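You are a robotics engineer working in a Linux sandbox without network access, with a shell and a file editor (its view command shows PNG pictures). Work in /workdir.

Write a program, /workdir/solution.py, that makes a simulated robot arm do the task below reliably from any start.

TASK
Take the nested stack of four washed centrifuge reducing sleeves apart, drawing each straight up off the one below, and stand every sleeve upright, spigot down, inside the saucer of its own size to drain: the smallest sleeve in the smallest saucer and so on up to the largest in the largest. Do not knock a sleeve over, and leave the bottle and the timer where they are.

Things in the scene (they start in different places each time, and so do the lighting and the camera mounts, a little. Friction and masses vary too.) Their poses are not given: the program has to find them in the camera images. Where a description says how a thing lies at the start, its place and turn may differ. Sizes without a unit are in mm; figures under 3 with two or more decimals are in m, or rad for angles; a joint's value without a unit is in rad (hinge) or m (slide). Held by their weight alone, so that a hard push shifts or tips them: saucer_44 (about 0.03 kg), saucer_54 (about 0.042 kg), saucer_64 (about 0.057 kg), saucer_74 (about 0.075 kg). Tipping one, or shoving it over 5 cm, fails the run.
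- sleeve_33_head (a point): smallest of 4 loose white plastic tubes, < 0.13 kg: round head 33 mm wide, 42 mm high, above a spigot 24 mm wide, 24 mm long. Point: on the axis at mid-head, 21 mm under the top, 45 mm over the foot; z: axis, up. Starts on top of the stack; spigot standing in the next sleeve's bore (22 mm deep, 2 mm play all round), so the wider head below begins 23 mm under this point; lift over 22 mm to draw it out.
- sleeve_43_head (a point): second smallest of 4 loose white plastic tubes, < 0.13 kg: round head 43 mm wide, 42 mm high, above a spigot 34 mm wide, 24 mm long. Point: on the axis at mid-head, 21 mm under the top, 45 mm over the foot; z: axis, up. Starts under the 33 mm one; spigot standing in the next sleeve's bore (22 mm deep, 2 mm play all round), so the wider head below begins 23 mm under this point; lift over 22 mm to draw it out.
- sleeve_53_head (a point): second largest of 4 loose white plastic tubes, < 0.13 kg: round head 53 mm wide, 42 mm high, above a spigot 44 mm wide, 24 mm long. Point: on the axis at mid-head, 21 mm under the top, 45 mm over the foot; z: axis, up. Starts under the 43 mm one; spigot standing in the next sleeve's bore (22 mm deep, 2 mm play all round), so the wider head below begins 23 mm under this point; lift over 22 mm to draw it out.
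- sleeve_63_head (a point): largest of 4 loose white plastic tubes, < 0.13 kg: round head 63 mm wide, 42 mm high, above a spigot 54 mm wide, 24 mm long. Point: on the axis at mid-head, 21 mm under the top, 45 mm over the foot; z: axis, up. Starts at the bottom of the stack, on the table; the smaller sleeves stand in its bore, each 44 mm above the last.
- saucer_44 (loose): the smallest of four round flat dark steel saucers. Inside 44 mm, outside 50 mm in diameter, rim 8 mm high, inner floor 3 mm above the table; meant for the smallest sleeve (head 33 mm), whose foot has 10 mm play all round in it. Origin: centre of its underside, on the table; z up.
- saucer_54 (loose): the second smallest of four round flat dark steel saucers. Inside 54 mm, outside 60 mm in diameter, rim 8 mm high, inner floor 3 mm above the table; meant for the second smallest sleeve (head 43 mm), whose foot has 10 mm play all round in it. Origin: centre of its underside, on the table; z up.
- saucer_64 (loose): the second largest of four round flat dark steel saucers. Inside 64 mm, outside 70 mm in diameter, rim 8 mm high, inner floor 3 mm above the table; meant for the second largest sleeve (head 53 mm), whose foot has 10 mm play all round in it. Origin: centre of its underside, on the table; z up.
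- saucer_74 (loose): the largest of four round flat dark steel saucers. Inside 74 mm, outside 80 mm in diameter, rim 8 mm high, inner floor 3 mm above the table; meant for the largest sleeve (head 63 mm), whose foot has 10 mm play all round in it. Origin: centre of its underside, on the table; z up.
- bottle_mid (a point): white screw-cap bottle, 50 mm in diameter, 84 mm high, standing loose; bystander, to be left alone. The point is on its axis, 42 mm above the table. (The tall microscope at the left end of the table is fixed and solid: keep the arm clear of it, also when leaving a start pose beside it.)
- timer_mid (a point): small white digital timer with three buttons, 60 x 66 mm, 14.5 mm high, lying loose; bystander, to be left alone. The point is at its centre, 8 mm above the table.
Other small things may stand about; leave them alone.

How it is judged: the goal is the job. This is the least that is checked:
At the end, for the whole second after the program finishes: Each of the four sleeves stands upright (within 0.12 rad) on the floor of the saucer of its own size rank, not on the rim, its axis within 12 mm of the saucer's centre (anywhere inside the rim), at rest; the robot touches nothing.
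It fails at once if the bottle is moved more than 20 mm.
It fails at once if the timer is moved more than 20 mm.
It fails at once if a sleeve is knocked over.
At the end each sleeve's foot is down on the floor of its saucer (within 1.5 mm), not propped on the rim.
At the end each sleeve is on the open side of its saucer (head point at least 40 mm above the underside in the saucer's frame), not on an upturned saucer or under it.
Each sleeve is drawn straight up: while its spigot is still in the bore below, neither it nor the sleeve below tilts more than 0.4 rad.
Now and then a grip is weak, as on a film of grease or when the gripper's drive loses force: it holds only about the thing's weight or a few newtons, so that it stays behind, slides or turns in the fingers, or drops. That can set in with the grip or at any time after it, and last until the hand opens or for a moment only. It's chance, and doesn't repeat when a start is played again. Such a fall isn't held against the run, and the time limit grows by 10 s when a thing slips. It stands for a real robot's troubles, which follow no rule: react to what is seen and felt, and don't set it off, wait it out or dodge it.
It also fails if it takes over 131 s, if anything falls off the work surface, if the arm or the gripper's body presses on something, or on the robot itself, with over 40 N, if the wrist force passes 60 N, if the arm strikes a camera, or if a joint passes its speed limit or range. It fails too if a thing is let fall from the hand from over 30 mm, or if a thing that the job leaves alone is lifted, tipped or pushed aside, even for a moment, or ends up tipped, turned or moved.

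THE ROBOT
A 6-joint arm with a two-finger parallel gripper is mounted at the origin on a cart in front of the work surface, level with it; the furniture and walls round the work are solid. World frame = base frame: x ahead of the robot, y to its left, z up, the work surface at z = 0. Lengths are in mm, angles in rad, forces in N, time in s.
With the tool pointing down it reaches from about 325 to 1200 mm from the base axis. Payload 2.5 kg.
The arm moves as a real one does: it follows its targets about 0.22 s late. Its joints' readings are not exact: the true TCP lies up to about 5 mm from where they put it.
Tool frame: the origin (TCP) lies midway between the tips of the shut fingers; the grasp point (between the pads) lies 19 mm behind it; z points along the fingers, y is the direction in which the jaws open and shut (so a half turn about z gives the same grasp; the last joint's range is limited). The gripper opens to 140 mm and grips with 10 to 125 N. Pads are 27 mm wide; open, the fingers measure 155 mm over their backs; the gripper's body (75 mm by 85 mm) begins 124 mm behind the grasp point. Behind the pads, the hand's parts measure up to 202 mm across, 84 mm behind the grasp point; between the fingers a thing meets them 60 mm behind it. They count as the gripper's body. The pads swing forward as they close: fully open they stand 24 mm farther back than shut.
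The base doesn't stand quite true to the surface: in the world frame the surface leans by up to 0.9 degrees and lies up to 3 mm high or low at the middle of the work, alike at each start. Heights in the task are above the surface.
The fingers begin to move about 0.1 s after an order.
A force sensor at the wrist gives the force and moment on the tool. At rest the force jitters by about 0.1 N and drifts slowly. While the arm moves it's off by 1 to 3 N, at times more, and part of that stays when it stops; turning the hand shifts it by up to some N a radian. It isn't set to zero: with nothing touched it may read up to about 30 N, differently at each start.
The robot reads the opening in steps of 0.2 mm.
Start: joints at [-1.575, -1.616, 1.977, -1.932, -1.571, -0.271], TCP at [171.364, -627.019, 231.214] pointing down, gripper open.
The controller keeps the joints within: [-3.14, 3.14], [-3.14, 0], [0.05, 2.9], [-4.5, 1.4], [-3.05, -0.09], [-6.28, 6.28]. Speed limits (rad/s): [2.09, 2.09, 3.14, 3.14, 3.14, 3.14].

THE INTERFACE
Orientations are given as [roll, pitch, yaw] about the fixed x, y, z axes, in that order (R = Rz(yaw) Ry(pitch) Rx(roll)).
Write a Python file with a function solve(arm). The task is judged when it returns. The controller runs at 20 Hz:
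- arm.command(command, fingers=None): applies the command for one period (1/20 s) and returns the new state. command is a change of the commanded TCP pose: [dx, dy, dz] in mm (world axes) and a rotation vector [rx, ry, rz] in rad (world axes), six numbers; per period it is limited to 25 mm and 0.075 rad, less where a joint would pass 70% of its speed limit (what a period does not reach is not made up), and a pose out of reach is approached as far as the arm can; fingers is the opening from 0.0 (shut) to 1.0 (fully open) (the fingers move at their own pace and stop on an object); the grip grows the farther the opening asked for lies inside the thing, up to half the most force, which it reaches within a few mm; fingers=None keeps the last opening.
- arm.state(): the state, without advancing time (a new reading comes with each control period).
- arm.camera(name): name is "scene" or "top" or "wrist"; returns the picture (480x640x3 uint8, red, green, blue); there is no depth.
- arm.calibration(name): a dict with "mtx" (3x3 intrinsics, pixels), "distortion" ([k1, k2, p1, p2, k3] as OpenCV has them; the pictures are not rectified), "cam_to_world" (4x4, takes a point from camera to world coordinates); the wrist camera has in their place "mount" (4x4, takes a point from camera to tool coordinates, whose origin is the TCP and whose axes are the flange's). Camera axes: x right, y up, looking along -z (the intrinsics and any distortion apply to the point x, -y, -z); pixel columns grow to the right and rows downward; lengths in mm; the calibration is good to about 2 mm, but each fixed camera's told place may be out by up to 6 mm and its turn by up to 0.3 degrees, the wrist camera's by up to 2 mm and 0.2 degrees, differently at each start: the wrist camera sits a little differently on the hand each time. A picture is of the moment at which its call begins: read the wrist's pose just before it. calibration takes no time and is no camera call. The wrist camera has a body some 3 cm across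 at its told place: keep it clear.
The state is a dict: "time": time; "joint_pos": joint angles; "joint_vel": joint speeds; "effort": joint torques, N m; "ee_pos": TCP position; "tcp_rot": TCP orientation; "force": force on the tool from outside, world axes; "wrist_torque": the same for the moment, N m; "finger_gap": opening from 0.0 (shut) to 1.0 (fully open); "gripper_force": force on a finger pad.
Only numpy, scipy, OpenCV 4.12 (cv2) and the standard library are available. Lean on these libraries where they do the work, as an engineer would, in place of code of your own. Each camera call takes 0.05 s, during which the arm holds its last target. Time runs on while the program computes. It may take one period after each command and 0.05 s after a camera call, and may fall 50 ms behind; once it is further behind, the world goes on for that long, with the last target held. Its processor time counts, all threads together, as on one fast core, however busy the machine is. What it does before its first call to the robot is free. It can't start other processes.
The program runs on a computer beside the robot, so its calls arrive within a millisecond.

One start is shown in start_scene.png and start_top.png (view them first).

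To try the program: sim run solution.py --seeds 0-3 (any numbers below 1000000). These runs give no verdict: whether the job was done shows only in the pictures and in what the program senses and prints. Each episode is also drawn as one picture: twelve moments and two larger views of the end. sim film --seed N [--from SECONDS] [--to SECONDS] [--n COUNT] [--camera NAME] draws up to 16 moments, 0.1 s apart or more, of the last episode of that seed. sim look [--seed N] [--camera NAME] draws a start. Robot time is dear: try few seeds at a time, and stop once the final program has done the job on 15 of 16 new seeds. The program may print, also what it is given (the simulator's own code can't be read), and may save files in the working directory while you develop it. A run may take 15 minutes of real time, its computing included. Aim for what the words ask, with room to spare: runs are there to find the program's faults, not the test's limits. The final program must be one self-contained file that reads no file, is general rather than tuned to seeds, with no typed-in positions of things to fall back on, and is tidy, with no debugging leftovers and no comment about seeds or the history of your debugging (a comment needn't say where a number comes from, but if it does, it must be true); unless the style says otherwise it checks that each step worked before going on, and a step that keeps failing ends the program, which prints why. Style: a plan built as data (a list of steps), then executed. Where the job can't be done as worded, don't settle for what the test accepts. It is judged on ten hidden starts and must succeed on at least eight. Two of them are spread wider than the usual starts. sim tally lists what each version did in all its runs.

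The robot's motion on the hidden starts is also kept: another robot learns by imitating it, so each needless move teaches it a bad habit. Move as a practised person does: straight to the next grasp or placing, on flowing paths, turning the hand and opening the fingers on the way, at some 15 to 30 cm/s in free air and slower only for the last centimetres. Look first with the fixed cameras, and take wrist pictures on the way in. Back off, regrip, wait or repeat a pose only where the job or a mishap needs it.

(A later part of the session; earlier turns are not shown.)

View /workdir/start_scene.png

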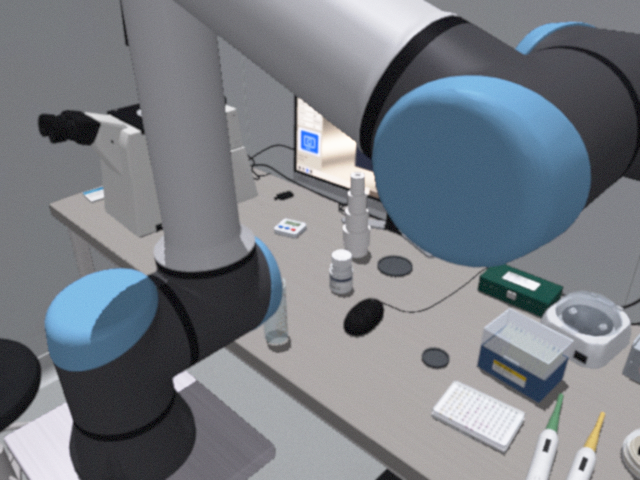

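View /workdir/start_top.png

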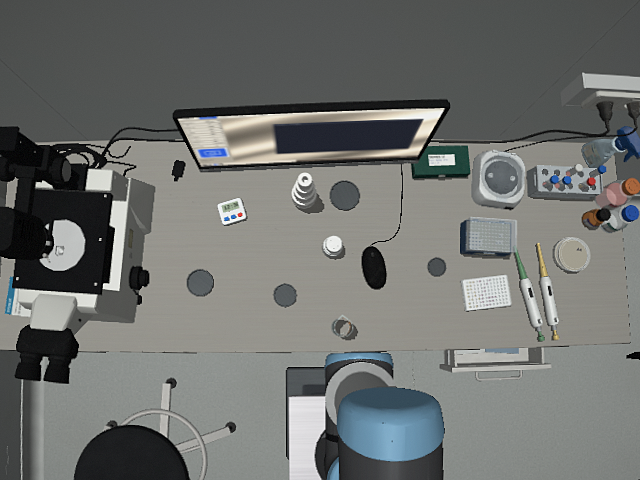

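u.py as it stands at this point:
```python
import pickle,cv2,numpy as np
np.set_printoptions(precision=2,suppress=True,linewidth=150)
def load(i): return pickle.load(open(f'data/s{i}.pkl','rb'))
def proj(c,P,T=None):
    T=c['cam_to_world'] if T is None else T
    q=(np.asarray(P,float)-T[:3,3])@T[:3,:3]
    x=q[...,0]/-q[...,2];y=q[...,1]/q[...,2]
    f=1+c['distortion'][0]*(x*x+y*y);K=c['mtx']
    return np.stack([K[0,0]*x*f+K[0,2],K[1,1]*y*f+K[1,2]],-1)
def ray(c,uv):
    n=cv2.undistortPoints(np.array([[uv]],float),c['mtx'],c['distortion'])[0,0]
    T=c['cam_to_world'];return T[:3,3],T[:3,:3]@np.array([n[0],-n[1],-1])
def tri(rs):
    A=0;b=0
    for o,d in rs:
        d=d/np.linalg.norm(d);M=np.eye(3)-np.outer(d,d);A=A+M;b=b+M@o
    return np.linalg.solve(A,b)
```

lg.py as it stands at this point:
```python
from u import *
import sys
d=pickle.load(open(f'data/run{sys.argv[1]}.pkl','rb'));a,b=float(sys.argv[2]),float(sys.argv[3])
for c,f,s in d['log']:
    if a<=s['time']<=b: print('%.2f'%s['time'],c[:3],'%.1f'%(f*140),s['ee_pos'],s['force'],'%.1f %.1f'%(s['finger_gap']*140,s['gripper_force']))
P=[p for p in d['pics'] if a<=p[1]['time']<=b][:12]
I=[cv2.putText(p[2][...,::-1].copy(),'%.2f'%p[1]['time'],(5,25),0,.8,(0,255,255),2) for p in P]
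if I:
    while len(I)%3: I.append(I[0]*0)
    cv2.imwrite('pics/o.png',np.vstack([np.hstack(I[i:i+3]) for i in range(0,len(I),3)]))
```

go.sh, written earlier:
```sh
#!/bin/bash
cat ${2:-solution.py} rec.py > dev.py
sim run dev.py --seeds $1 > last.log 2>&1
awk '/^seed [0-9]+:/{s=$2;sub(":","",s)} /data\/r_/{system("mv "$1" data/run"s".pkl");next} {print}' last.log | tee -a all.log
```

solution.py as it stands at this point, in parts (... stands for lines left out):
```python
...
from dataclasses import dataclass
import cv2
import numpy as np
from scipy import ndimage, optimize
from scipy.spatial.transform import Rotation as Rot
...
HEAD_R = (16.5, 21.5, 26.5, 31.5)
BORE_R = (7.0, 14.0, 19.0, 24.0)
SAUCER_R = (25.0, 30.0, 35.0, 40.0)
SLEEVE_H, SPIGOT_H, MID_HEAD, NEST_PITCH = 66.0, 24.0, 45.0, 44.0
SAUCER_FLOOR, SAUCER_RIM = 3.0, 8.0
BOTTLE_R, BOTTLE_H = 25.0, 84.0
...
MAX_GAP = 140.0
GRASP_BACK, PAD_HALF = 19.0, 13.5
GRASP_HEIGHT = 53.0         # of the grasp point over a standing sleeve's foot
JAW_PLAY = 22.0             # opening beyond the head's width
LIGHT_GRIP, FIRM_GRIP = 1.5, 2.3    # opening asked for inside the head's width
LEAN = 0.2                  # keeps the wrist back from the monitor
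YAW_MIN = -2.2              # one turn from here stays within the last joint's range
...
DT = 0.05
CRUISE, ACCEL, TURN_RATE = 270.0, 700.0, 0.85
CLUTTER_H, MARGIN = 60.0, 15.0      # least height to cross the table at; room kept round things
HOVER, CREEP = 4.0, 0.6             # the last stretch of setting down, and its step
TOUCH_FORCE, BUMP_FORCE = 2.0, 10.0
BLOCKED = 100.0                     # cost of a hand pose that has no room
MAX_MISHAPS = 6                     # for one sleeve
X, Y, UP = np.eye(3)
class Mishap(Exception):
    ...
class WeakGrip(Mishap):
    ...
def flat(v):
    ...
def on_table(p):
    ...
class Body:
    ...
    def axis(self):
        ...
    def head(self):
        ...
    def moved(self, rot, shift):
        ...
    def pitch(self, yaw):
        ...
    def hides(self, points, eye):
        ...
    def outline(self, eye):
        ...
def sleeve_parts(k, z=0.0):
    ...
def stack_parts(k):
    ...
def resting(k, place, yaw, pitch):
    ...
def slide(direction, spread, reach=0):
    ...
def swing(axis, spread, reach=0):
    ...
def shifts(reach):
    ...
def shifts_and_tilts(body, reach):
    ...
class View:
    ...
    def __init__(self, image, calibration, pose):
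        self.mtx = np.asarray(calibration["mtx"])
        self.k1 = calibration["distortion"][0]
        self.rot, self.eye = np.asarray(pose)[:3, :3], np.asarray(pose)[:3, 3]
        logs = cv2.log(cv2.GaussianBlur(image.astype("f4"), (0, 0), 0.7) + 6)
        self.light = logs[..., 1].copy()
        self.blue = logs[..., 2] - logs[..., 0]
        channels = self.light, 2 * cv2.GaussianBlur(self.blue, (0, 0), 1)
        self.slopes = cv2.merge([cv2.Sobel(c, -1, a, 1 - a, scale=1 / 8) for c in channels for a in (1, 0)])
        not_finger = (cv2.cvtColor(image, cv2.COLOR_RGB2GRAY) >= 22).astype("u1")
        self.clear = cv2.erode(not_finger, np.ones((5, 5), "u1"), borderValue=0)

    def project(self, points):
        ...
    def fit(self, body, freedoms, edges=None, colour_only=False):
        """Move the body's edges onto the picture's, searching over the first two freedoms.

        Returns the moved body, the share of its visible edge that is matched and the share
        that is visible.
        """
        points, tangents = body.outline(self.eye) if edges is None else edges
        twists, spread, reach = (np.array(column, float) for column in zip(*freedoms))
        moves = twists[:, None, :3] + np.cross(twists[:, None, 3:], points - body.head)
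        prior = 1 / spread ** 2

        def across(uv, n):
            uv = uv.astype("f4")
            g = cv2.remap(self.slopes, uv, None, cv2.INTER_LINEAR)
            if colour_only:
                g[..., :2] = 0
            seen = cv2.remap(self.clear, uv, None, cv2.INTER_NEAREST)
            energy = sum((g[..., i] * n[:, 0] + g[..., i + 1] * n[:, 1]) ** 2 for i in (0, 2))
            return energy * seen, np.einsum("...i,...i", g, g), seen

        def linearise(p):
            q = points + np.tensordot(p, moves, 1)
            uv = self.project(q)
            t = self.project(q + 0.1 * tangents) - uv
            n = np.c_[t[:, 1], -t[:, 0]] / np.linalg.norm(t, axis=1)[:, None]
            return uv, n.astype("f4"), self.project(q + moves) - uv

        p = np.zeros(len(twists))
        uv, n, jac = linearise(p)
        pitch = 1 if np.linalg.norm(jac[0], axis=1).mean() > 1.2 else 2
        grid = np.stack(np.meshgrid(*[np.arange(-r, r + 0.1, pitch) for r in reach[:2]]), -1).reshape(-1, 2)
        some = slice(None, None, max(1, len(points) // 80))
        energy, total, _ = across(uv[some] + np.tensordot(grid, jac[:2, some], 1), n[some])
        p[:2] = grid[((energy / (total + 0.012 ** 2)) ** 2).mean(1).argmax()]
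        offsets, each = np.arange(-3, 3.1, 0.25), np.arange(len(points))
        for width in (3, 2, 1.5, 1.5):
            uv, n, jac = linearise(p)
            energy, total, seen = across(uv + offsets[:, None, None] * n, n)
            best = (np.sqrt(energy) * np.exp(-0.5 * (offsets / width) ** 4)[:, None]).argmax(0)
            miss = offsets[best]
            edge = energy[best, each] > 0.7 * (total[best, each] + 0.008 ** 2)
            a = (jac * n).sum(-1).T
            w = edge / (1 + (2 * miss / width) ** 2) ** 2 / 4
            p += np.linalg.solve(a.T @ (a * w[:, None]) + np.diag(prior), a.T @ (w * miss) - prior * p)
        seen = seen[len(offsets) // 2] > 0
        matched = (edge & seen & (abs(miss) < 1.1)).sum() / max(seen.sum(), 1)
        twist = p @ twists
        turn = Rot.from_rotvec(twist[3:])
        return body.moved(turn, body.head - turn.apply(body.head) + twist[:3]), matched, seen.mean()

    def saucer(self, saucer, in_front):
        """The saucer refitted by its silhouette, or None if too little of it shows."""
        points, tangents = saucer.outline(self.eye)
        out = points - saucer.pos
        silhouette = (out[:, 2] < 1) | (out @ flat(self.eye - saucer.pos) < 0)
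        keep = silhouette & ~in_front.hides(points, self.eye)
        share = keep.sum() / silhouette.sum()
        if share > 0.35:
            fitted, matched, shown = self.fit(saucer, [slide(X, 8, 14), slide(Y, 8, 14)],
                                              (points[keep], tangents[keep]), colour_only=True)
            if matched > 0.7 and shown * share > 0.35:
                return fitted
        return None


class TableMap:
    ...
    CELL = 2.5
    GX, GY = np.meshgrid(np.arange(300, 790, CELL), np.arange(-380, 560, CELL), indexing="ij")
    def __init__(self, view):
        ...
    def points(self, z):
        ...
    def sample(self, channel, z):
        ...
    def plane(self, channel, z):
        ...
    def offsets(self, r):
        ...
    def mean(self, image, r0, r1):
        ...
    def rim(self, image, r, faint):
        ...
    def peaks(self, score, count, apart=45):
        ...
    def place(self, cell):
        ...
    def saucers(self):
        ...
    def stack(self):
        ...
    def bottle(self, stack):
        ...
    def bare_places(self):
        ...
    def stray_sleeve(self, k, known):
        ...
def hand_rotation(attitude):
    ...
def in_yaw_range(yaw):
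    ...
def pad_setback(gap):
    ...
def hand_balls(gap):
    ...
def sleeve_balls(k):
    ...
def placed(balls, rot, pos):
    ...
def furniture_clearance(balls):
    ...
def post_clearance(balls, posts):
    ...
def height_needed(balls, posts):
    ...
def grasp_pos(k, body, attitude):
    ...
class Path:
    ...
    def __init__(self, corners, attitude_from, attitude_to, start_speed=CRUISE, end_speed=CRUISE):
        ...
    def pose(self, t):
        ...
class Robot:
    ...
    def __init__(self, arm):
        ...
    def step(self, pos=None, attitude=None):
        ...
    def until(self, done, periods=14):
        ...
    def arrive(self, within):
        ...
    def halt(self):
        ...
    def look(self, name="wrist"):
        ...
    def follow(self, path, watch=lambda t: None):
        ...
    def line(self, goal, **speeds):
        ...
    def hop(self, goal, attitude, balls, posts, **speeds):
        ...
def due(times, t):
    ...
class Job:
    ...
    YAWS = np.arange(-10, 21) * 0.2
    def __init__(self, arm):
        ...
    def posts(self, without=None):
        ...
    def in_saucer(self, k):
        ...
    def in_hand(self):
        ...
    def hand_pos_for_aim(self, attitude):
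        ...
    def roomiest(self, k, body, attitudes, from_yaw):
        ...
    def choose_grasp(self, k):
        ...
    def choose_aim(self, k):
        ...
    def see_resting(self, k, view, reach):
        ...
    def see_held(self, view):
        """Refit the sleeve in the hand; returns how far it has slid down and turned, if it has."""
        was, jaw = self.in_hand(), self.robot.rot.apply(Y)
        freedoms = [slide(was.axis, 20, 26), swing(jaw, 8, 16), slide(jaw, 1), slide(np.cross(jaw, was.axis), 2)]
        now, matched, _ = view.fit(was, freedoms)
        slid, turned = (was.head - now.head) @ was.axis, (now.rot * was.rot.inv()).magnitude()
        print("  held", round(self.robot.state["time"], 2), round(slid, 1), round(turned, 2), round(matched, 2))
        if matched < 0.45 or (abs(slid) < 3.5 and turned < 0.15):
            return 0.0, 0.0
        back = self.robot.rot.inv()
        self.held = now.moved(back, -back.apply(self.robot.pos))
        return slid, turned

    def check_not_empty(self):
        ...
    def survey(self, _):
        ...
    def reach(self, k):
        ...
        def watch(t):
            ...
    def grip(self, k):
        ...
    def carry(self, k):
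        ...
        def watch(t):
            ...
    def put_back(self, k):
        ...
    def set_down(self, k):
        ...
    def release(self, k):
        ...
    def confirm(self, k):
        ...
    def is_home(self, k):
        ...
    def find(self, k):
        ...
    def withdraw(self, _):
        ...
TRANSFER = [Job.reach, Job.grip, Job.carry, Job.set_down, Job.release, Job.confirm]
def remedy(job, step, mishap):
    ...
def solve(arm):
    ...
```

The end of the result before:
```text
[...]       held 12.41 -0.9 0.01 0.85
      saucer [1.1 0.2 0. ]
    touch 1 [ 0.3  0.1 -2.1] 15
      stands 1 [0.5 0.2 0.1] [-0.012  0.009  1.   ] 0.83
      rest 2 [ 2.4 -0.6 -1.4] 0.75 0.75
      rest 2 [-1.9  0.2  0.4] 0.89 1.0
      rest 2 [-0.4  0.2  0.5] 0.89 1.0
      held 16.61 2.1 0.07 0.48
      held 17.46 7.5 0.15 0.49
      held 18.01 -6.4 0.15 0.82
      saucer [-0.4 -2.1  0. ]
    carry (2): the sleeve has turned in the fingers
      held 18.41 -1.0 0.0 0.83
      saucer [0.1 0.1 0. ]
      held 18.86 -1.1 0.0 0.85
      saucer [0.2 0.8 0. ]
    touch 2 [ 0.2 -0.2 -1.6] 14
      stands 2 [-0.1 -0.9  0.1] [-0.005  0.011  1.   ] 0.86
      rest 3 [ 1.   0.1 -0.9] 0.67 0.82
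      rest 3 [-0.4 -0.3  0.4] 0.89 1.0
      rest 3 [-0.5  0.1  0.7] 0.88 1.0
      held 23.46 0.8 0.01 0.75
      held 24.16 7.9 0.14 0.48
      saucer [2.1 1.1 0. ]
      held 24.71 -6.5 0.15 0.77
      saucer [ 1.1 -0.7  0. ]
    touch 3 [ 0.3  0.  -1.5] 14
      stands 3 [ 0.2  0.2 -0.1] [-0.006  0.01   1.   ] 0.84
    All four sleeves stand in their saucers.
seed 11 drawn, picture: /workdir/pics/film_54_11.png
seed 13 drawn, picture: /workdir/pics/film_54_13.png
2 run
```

```bash
cd /workdir; python3 - <<'E'
s=open('solution.py').read()
s=s.replace("""        not_finger =""","""        self.broad_slopes = 1.7 * cv2.GaussianBlur(self.slopes, (7, 7), 1.4)
        not_finger =""")
s=s.replace("def across(uv, n):","def across(slopes, uv, n):").replace("g = cv2.remap(self.slopes, uv","g = cv2.remap(slopes, uv")
s=s.replace("across(uv[some]","across(self.broad_slopes, uv[some]").replace("across(uv + offsets","across(self.slopes, uv + offsets")
s=s.replace("""    def saucer(self, saucer, in_front):""","""    def held_sleeve(self, sleeve, jaw):
        \"\"\"The gripped sleeve refitted, and how well it matches.  It is taken to have slid or
        turned only if that fits clearly better than having stayed.\"\"\"
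        def within(along, turn):
            return self.fit(sleeve, [slide(sleeve.axis, 2 * along, along), swing(jaw, 1 + turn / 2, turn),
                                     slide(jaw, 1), slide(np.cross(jaw, sleeve.axis), 1)])[:2]

        stayed = within(2, 1)
        moved = within(26, 16) if stayed[1] < 0.7 else stayed
        return moved if moved[1] > stayed[1] + 0.15 else stayed

    def saucer(self, saucer, in_front):""")
a=s.index("        was, jaw = self.in_hand()");b=s.index("        slid, turned = (was")
s=s[:a]+"""        was = self.in_hand()
        now, matched = view.held_sleeve(was, self.robot.rot.apply(Y))
"""+s[b:]
open('solution.py','w').write(s)
E
cat > th.py <<'E'
from u import *
import solution as S,time
from solution import Rot,UP,Y
def wv(st,im,cal):
    T=np.eye(4);R=Rot.from_euler('xyz',st['tcp_rot']);T[:3,:3]=R.as_matrix();T[:3,3]=st['ee_pos'];return S.View(im,cal,T@cal['mount']),R
res={}
for n in [0]+list(range(2,25)):
    d=pickle.load(open(f'data/run{n}.pkl','rb'))
    for i,(nm,st,im) in enumerate(d['pics']):
        if nm!='wrist' or st['gripper_force']<8: continue
        k=int(round((st['finger_gap']*140-32)/10))
        t=time.process_time();v,R=wv(st,im,d['cal']['wrist']);tv=time.process_time()-t
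        foot=st['ee_pos']-R.apply(UP)*(19+S.pad_setback(2*S.HEAD_R[k]))-53*UP
        for name,dz,rot in [('none',0,0),('s6',6,0),('s15',15,0),('s22r',22,.1),('r',2,.25)]:
            if name!='none' and i%4: continue
            jaw=R.apply(Y);b=S.Body(S.sleeve_parts(k),foot+dz*UP);T=Rot.from_rotvec(jaw*rot);b=b.moved(T,b.head-T.apply(b.head))
            t=time.process_time();now,m=v.held_sleeve(b,jaw)
            res.setdefault(name,[]).append((n,i,(b.head-now.head)@b.axis-dz,(now.rot*b.rot.inv()).magnitude()-rot,m,time.process_time()-t+tv))
for k,r in res.items():
    r=np.array(r);bad=(abs(r[:,2])>3.5)|(abs(r[:,3])>.12)
    print(k,len(r),bad.sum(),np.percentile(r[:,2:],[0,1,50,99,100],axis=0).T.round(3).tolist())
    print(r[bad][:8])
E
python3 th.py
```

```text
none 618 0 [[-1.816, -1.362, 0.35, 1.994, 2.214], [0.0, 0.001, 0.013, 0.024, 0.079], [0.486, 0.662, 0.863, 0.929, 0.953], [0.009, 0.01, 0.015, 0.047, 0.082]]
[]
s6 175 4 [[-7.495, -3.789, 0.131, 2.108, 3.172], [0.0, 0.0, 0.016, 0.071, 0.077], [0.413, 0.482, 0.847, 0.936, 0.953], [0.01, 0.011, 0.026, 0.086, 0.093]]
[[ 7.    4.   -3.74  0.03  0.55  0.03]
 [ 7.   20.   -7.49  0.01  0.49  0.07]
 [13.   12.   -3.92  0.03  0.41  0.02]
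 [22.    4.   -3.51  0.03  0.64  0.03]]
s15 175 4 [[-12.84, -12.611, 0.275, 1.645, 2.073], [0.0, 0.0, 0.015, 0.08, 0.085], [0.457, 0.498, 0.846, 0.926, 0.953], [0.017, 0.017, 0.026, 0.081, 0.082]]
[[ 11.     4.   -12.61   0.03   0.51   0.02]
 [ 14.     4.   -12.07   0.02   0.54   0.02]
 [ 22.     4.   -12.84   0.02   0.5    0.03]
 [ 23.     4.   -12.61   0.03   0.46   0.02]]
s22r 175 10 [[-23.33, -4.15, -1.89, 0.031, 0.077], [-0.086, -0.08, 0.009, 0.031, 0.112], [0.299, 0.46, 0.738, 0.877, 0.884], [0.017, 0.017, 0.027, 0.08, 0.082]]
[[  2.    24.   -23.33  -0.09   0.3    0.07]
 [ 11.     8.    -4.02   0.02   0.7    0.02]
 [ 11.    16.    -3.55   0.02   0.62   0.05]
 [ 11.    32.    -3.62   0.01   0.57   0.02]
 [ 15.    16.    -4.05   0.03   0.76   0.04]
 [ 16.     8.    -4.     0.03   0.79   0.02]
 [ 21.     8.    -4.43   0.03   0.75   0.02]
 [ 21.    12.    -3.77   0.02   0.7    0.03]]
r 175 4 [[-2.915, -1.036, 0.943, 2.414, 2.691], [-0.25, -0.244, -0.008, 0.046, 0.06], [0.36, 0.418, 0.752, 0.858, 0.901], [0.017, 0.018, 0.027, 0.092, 0.104]]
[[ 0.    8.    1.11 -0.25  0.43  0.02]
 [11.   32.   -1.03 -0.23  0.39  0.02]
 [11.   40.   -2.92 -0.24  0.36  0.02]
 [17.   12.    0.11 -0.24  0.57  0.06]]
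```

```bash
cd /workdir; cat > inj.py <<'E'

class _Inj:
    """dev only: loosens the fingers DELAY s after grip number K for LEN periods"""
    def __init__(s,arm):
        s.a=arm;s.n=-1;s.was=False;s.t0=None;s.left=0;s.done=False
        s.rng=np.random.default_rng(int(abs(arm.state()['force'][0])*100));s.K,s.delay,s.len,s.by=_CFG(s.rng);print('inject',s.K,round(s.delay,2),s.len,s.by)
        s.state=arm.state;s.camera=arm.camera;s.calibration=arm.calibration
    def command(s,c,f=None):
        st=s.a.state();g=st['gripper_force']>6
        if g and not s.was and s.t0 is None:
            s.n+=1
            if s.n==s.K: s.t0=st['time']+s.delay
        s.was=g
        if s.t0 and not s.done and st['time']>=s.t0: s.done=True;s.left=s.len;print('inject at',round(st['time'],2))
        if s.left: s.left-=1;f=(33+10*s.K+s.by)/140
        return s.a.command(c,f)
_solve0=solve
def solve(arm): _solve0(_Inj(arm))
E
cat > goi.sh <<'E'
(cat solution.py; echo "_CFG=lambda r:($2)"; cat inj.py) > devi.py; ./go.sh $1 devi.py | grep -vE '^ +(saucer|rest|touch|stands|held) |printed:|drawn' | sed 's/(forces smoothed.*limit)//'
E
bash goi.sh 30-33 "int(r.integers(4)),r.uniform(1.1,1.6),5,2"
```

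```text
seed 30: ran (28.1 s, 0.05 s of it while the program computed)
  peaks : {'wrist_N': 18.99, 'joint_speed': 0.41}
    inject 3 1.4 5 2
    carry (3): the grip gives way
    inject at 22.1
    All four sleeves stand in their saucers.
seed 31: ran (41.84 s, 0.39 s of it while the program computed)
  peaks : {'wrist_N': 19.4, 'joint_speed': 0.38}
    inject 3 1.13 5 2
    inject at 21.0
    carry (3): the sleeve has left the fingers
      found 3 [648.  36.  30.] [0.96 0.24 0.17]
    carry (3): the sleeve has turned in the fingers
    confirm (3): the sleeve is parked for a fresh grip
      found 3 [ 600. -151.   31.] [-0.03  1.   -0.01]
    All four sleeves stand in their saucers.
seed 32: ran (30.04 s, 4.94 s of it while the program computed)
  peaks : {'wrist_N': 17.43, 'joint_speed': 0.44}
    inject 2 1.4 5 2
    inject at 18.48
    carry (2): the sleeve has left the fingers
      found 2 [521. 196.  25.] [0.5  0.87 0.02]
    reach (2): there is no room to grip the sleeve where it lies
      found 2 [521. 196.  25.] [0.5  0.87 0.01]
    reach (2): there is no room to grip the sleeve where it lies
      found 2 [522. 196.  25.] [0.49 0.87 0.01]
    reach (2): there is no room to grip the sleeve where it lies
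      found 2 [522. 196.  26.] [ 0.53  0.85 -0.01]
    reach (2): there is no room to grip the sleeve where it lies
      found 2 [522. 196.  26.] [ 0.51  0.86 -0.  ]
    reach (2): there is no room to grip the sleeve where it lies
      found 2 [522. 196.  26.] [0.51 0.86 0.  ]
    reach (2): there is no room to grip the sleeve where it lies
    Stopped: this keeps going wrong.
seed 33: ran (31.78 s, 4.88 s of it while the program computed)
  peaks : {'wrist_N': 14.39, 'joint_speed': 0.42}
    inject 3 1.39 5 2
    carry (2): the grip gives way
    inject at 19.51
    carry (2): the sleeve has left the fingers
      found 2 [700. 140.  27.] [ 0.98 -0.1   0.16]
    reach (2): there is no room to grip the sleeve where it lies
      found 2 [701. 139.  26.] [ 0.97 -0.2   0.15]
    reach (2): there is no room to grip the sleeve where it lies
      found 2 [701. 139.  26.] [ 0.97 -0.21  0.16]
    reach (2): there is no room to grip the sleeve where it lies
      found 2 [688. 139.  28.] [-0.22 -0.97 -0.05]
    reach (2): there is no room to grip the sleeve where it lies
      found 2 [694. 142.  27.] [-0.09 -0.99 -0.08]
    reach (2): there is no room to grip the sleeve where it lies
    Stopped: this keeps going wrong.
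4 run
```

```bash
cd /workdir; grep -A52 'seed 30:' last.log | tail -22;  grep -A52 'seed 33:' last.log | tail -26; python3 lg.py 30 20.6 23.2; python3 - <<'E'
from u import *
I=[]
for n in (31,32,33):
    d=pickle.load(open(f'data/run{n}.pkl','rb'));I.append(np.vstack([d['fin'][1][2],d['fin'][2][2]])[...,::-1])
cv2.imwrite('pics/sc.png',np.hstack(I))
E
```

View /workdir/pics/sc.png

```text
      saucer [ 2.5 -7.4  0. ]
      held 16.85 -0.7 0.01 0.88
      saucer [-1.4  3.   0. ]
    touch 2 [ 0.1 -0.  -0.5] 12
      stands 2 [ 0.5 -0.6  0.4] [-0.004  0.012  1.   ] 0.9
      rest 3 [-1.8  2.6  0.2] 0.7 1.0
      rest 3 [ 1.4 -2.1 -0.6] 0.88 1.0
      rest 3 [ 0.5 -0.7  0.4] 0.88 1.0
      held 21.0 0.2 0.02 0.88
      held 21.1 10.7 0.02 0.86
    carry (3): the grip gives way
      held 21.3 21.5 0.01 0.89
      rest 3 [-2.1  1.2 -0.1] 0.9 1.0
      rest 3 [-0.   0.1  0.1] 0.9 1.0
    inject at 22.1
      held 22.85 -0.3 0.02 0.87
      held 23.55 0.0 0.02 0.88
      saucer [ 5.9 -1.1  0. ]
      held 24.1 -0.1 0.02 0.86
      saucer [1.3 1.  0. ]
      held 24.65 -0.3 0.01 0.87
      saucer [-1.9 -1.   0. ]
      stands 1 [ 1.  -0.3  0.4] [-0.011  0.009  1.   ] 0.9
      rest 2 [-1.3  1.7  0.4] 0.89 1.0
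      rest 2 [ 1.3 -1.3 -1.1] 0.94 1.0
      rest 2 [ 0.5 -0.3  0.3] 0.89 1.0
      held 17.16 1.5 0.0 0.86
    carry (2): the grip gives way
      held 17.36 14.5 0.0 0.9
      rest 2 [0.7 0.4 0. ] 0.84 1.0
      rest 2 [-0.3  0.2  0.4] 0.84 1.0
      held 18.46 -0.4 0.02 0.8
      held 18.86 -0.4 0.02 0.86
      held 19.41 -0.4 0.02 0.91
    inject at 19.51
      held 19.66 3.5 0.02 0.87
      saucer [ 4.2 -0.7  0. ]
      held 19.96 2.3 0.01 0.19
      saucer [-1.2 -2.1  0. ]
    carry (2): the sleeve has left the fingers
      rest 2 [0. 0. 0.] 0.0 0.0
      found 2 [700. 140.  27.] [ 0.98 -0.1   0.16]
    reach (2): there is no room to grip the sleeve where it lies
      found 2 [701. 139.  26.] [ 0.97 -0.2   0.15]
    reach (2): there is no room to grip the sleeve where it lies
      found 2 [701. 139.  26.] [ 0.97 -0.21  0.16]
    reach (2): there is no room to grip the sleeve where it lies
      found 2 [688. 139.  28.] [-0.22 -0.97 -0.05]
20.60 [0. 0. 0.] 61.5 [442.64  78.79  30.08] [ 2.54 -7.62 10.02] 63.3 0.0
20.65 [0. 0. 0.] 61.5 [443.    78.73  30.19] [ 0.39 -6.84 17.49] 62.1 13.8
20.70 [0.   0.   0.94] 61.5 [443.12  78.71  30.18] [ 0.03 -6.71 19.15] 62.1 14.0
20.75 [0.   0.   2.58] 61.5 [443.16  78.71  30.21] [ 0.83 -6.81 16.65] 62.1 13.9
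20.80 [0.   0.   4.36] 61.5 [442.94  78.75  30.35] [ 2.76 -7.49  8.65] 61.9 13.9
20.85 [0.   0.   5.47] 61.5 [442.59  78.81  31.03] [ 2.74 -7.3   8.15] 61.9 13.8
20.90 [0.  0.  5.5] 61.5 [442.46  78.84  32.79] [ 2.66 -7.55  7.95] 61.9 13.8
20.95 [0.   0.   5.55] 61.5 [442.45  78.84  35.6 ] [ 2.77 -7.04  8.2 ] 62.3 8.8
21.00 [0.   0.   6.78] 61.5 [442.52  78.83  39.26] [ 2.87 -7.25  8.41] 62.4 6.8
21.10 [ 0.    0.   11.77] 61.5 [442.77  78.77  48.24] [ 2.63 -7.29 10.08] 62.3 0.0
21.20 [  0.11  -0.03 -24.27] 61.5 [442.88  78.75  57.9 ] [ 2.17 -7.49  9.87] 61.5 0.0
21.25 [0. 0. 0.] 61.5 [443.43  78.64  60.87] [ 2.43 -7.03 13.26] 61.5 0.0
21.30 [0. 0. 0.] 61.5 [443.63  78.58  59.55] [ 2.48 -7.83 10.93] 61.5 0.0
21.40 [0. 0. 0.] 85.0 [443.02  78.71  54.13] [ 2.19 -7.4   9.52] 61.5 0.0
21.45 [0. 0. 0.] 85.0 [442.85  78.75  52.19] [ 2.69 -7.36  9.19] 61.5 0.0
21.50 [0. 0. 0.] 85.0 [442.77  78.77  50.83] [ 2.48 -7.35  9.22] 71.5 0.0
21.55 [ 0.02 -0.03 -0.9 ] 85.0 [442.74  78.78  49.92] [ 2.21 -7.21  9.57] 83.3 0.0
21.65 [-2.04  1.08 -3.93] 85.0 [442.76  78.76  48.7 ] [ 2.47 -7.54  9.46] 85.1 0.0
21.70 [ 0.14 -0.25 -6.64] 85.0 [442.68  78.83  48.02] [ 3.09 -7.26 10.47] 85.1 0.0
21.75 [ 0.11 -0.19 -4.98] 85.0 [442.43  78.98  46.53] [ 2.41 -7.05 10.68] 85.1 0.0
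21.80 [ 0.03 -0.06 -1.54] 85.0 [442.14  79.12  43.88] [ 2.59 -7.35 10.4 ] 85.1 0.0
21.85 [ 0.01 -0.01 -0.35] 85.0 [441.82  79.21  40.6 ] [ 1.7  -7.68  9.66] 85.1 0.0
21.90 [0. 0. 0.] 85.0 [441.51  79.25  37.53] [ 2.44 -7.24  9.16] 85.1 0.0
21.95 [0. 0. 0.] 85.0 [441.28  79.27  35.09] [ 2.49 -7.04  9.44] 85.1 0.0
22.00 [0. 0. 0.] 85.0 [441.14  79.29  33.34] [ 2.2  -7.58  9.49] 85.1 0.0
22.05 [0. 0. 0.] 61.5 [441.07  79.31  32.14] [ 2.17 -7.32  9.82] 85.1 0.0
22.15 [0. 0. 0.] 65.0 [441.03  79.31  30.84] [ 2.64 -7.63  9.49] 75.1 0.0
22.20 [0. 0. 0.] 65.0 [441.03  79.31  30.51] [ 1.97 -7.47 10.99] 63.3 0.8
22.25 [0. 0. 0.] 65.0 [441.05  79.3   30.33] [ 2.6  -7.34 10.06] 65.0 0.0
22.30 [0. 0. 0.] 65.0 [441.04  79.31  30.17] [ 2.28 -7.54 10.06] 65.0 0.0
22.35 [0. 0. 0.] 65.0 [441.03  79.31  30.07] [ 2.28 -7.35  9.98] 65.0 0.0
22.40 [0. 0. 0.] 61.5 [441.03  79.31  30.  ] [ 2.24 -7.5   9.9 ] 65.0 0.0
22.45 [0. 0. 0.] 61.5 [441.04  79.31  29.97] [ 2.18 -7.39  9.78] 65.0 0.0
22.50 [0. 0. 0.] 61.5 [441.22  79.25  30.1 ] [ 1.89 -6.93 13.72] 62.1 13.3
22.55 [-0.    0.    0.94] 61.5 [441.25  79.25  30.12] [ 1.53 -7.   13.33] 62.1 14.0
22.60 [0.   0.   2.58] 61.5 [441.23  79.25  30.16] [ 2.74 -7.3  10.18] 62.1 13.9
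22.65 [0.   0.   4.36] 61.5 [441.01  79.3   30.36] [ 2.57 -7.03  8.48] 61.9 14.0
22.70 [0.   0.   5.47] 61.5 [440.88  79.34  31.24] [ 2.35 -7.21  8.16] 61.9 14.0
22.75 [0.  0.  5.5] 61.5 [440.82  79.34  33.09] [ 2.45 -7.35  8.62] 61.9 14.0
22.80 [0.   0.   5.55] 61.5 [440.83  79.34  35.93] [ 2.07 -7.66  8.01] 61.9 14.0
22.85 [0.   0.   6.77] 61.5 [440.9   79.33  39.6 ] [ 2.56 -7.4   8.7 ] 61.9 14.0
22.95 [ 0.    0.   11.76] 61.5 [441.13  79.28  48.56] [ 1.77 -7.93  9.31] 61.9 14.0
23.00 [ 0.08  0.09 13.73] 61.5 [441.15  79.27  53.17] [ 2.13 -7.18  7.83] 61.9 14.0
23.05 [ 0.72  0.78 11.05] 61.5 [441.07  79.3   59.05] [ 1.94 -7.29  7.81] 61.9 14.0
23.10 [1.6  1.73 5.82] 61.5 [441.25  79.36  66.71] [ 1.68 -6.67  8.13] 61.9 14.0
23.15 [2.77 2.99 3.55] 61.5 [441.81  79.57  75.34] [ 2.32 -6.67  8.68] 61.9 14.0
23.20 [4.41 4.75 1.94] 61.5 [442.74  80.26  83.64] [ 1.64 -7.62  8.93] 61.9 14.0
```

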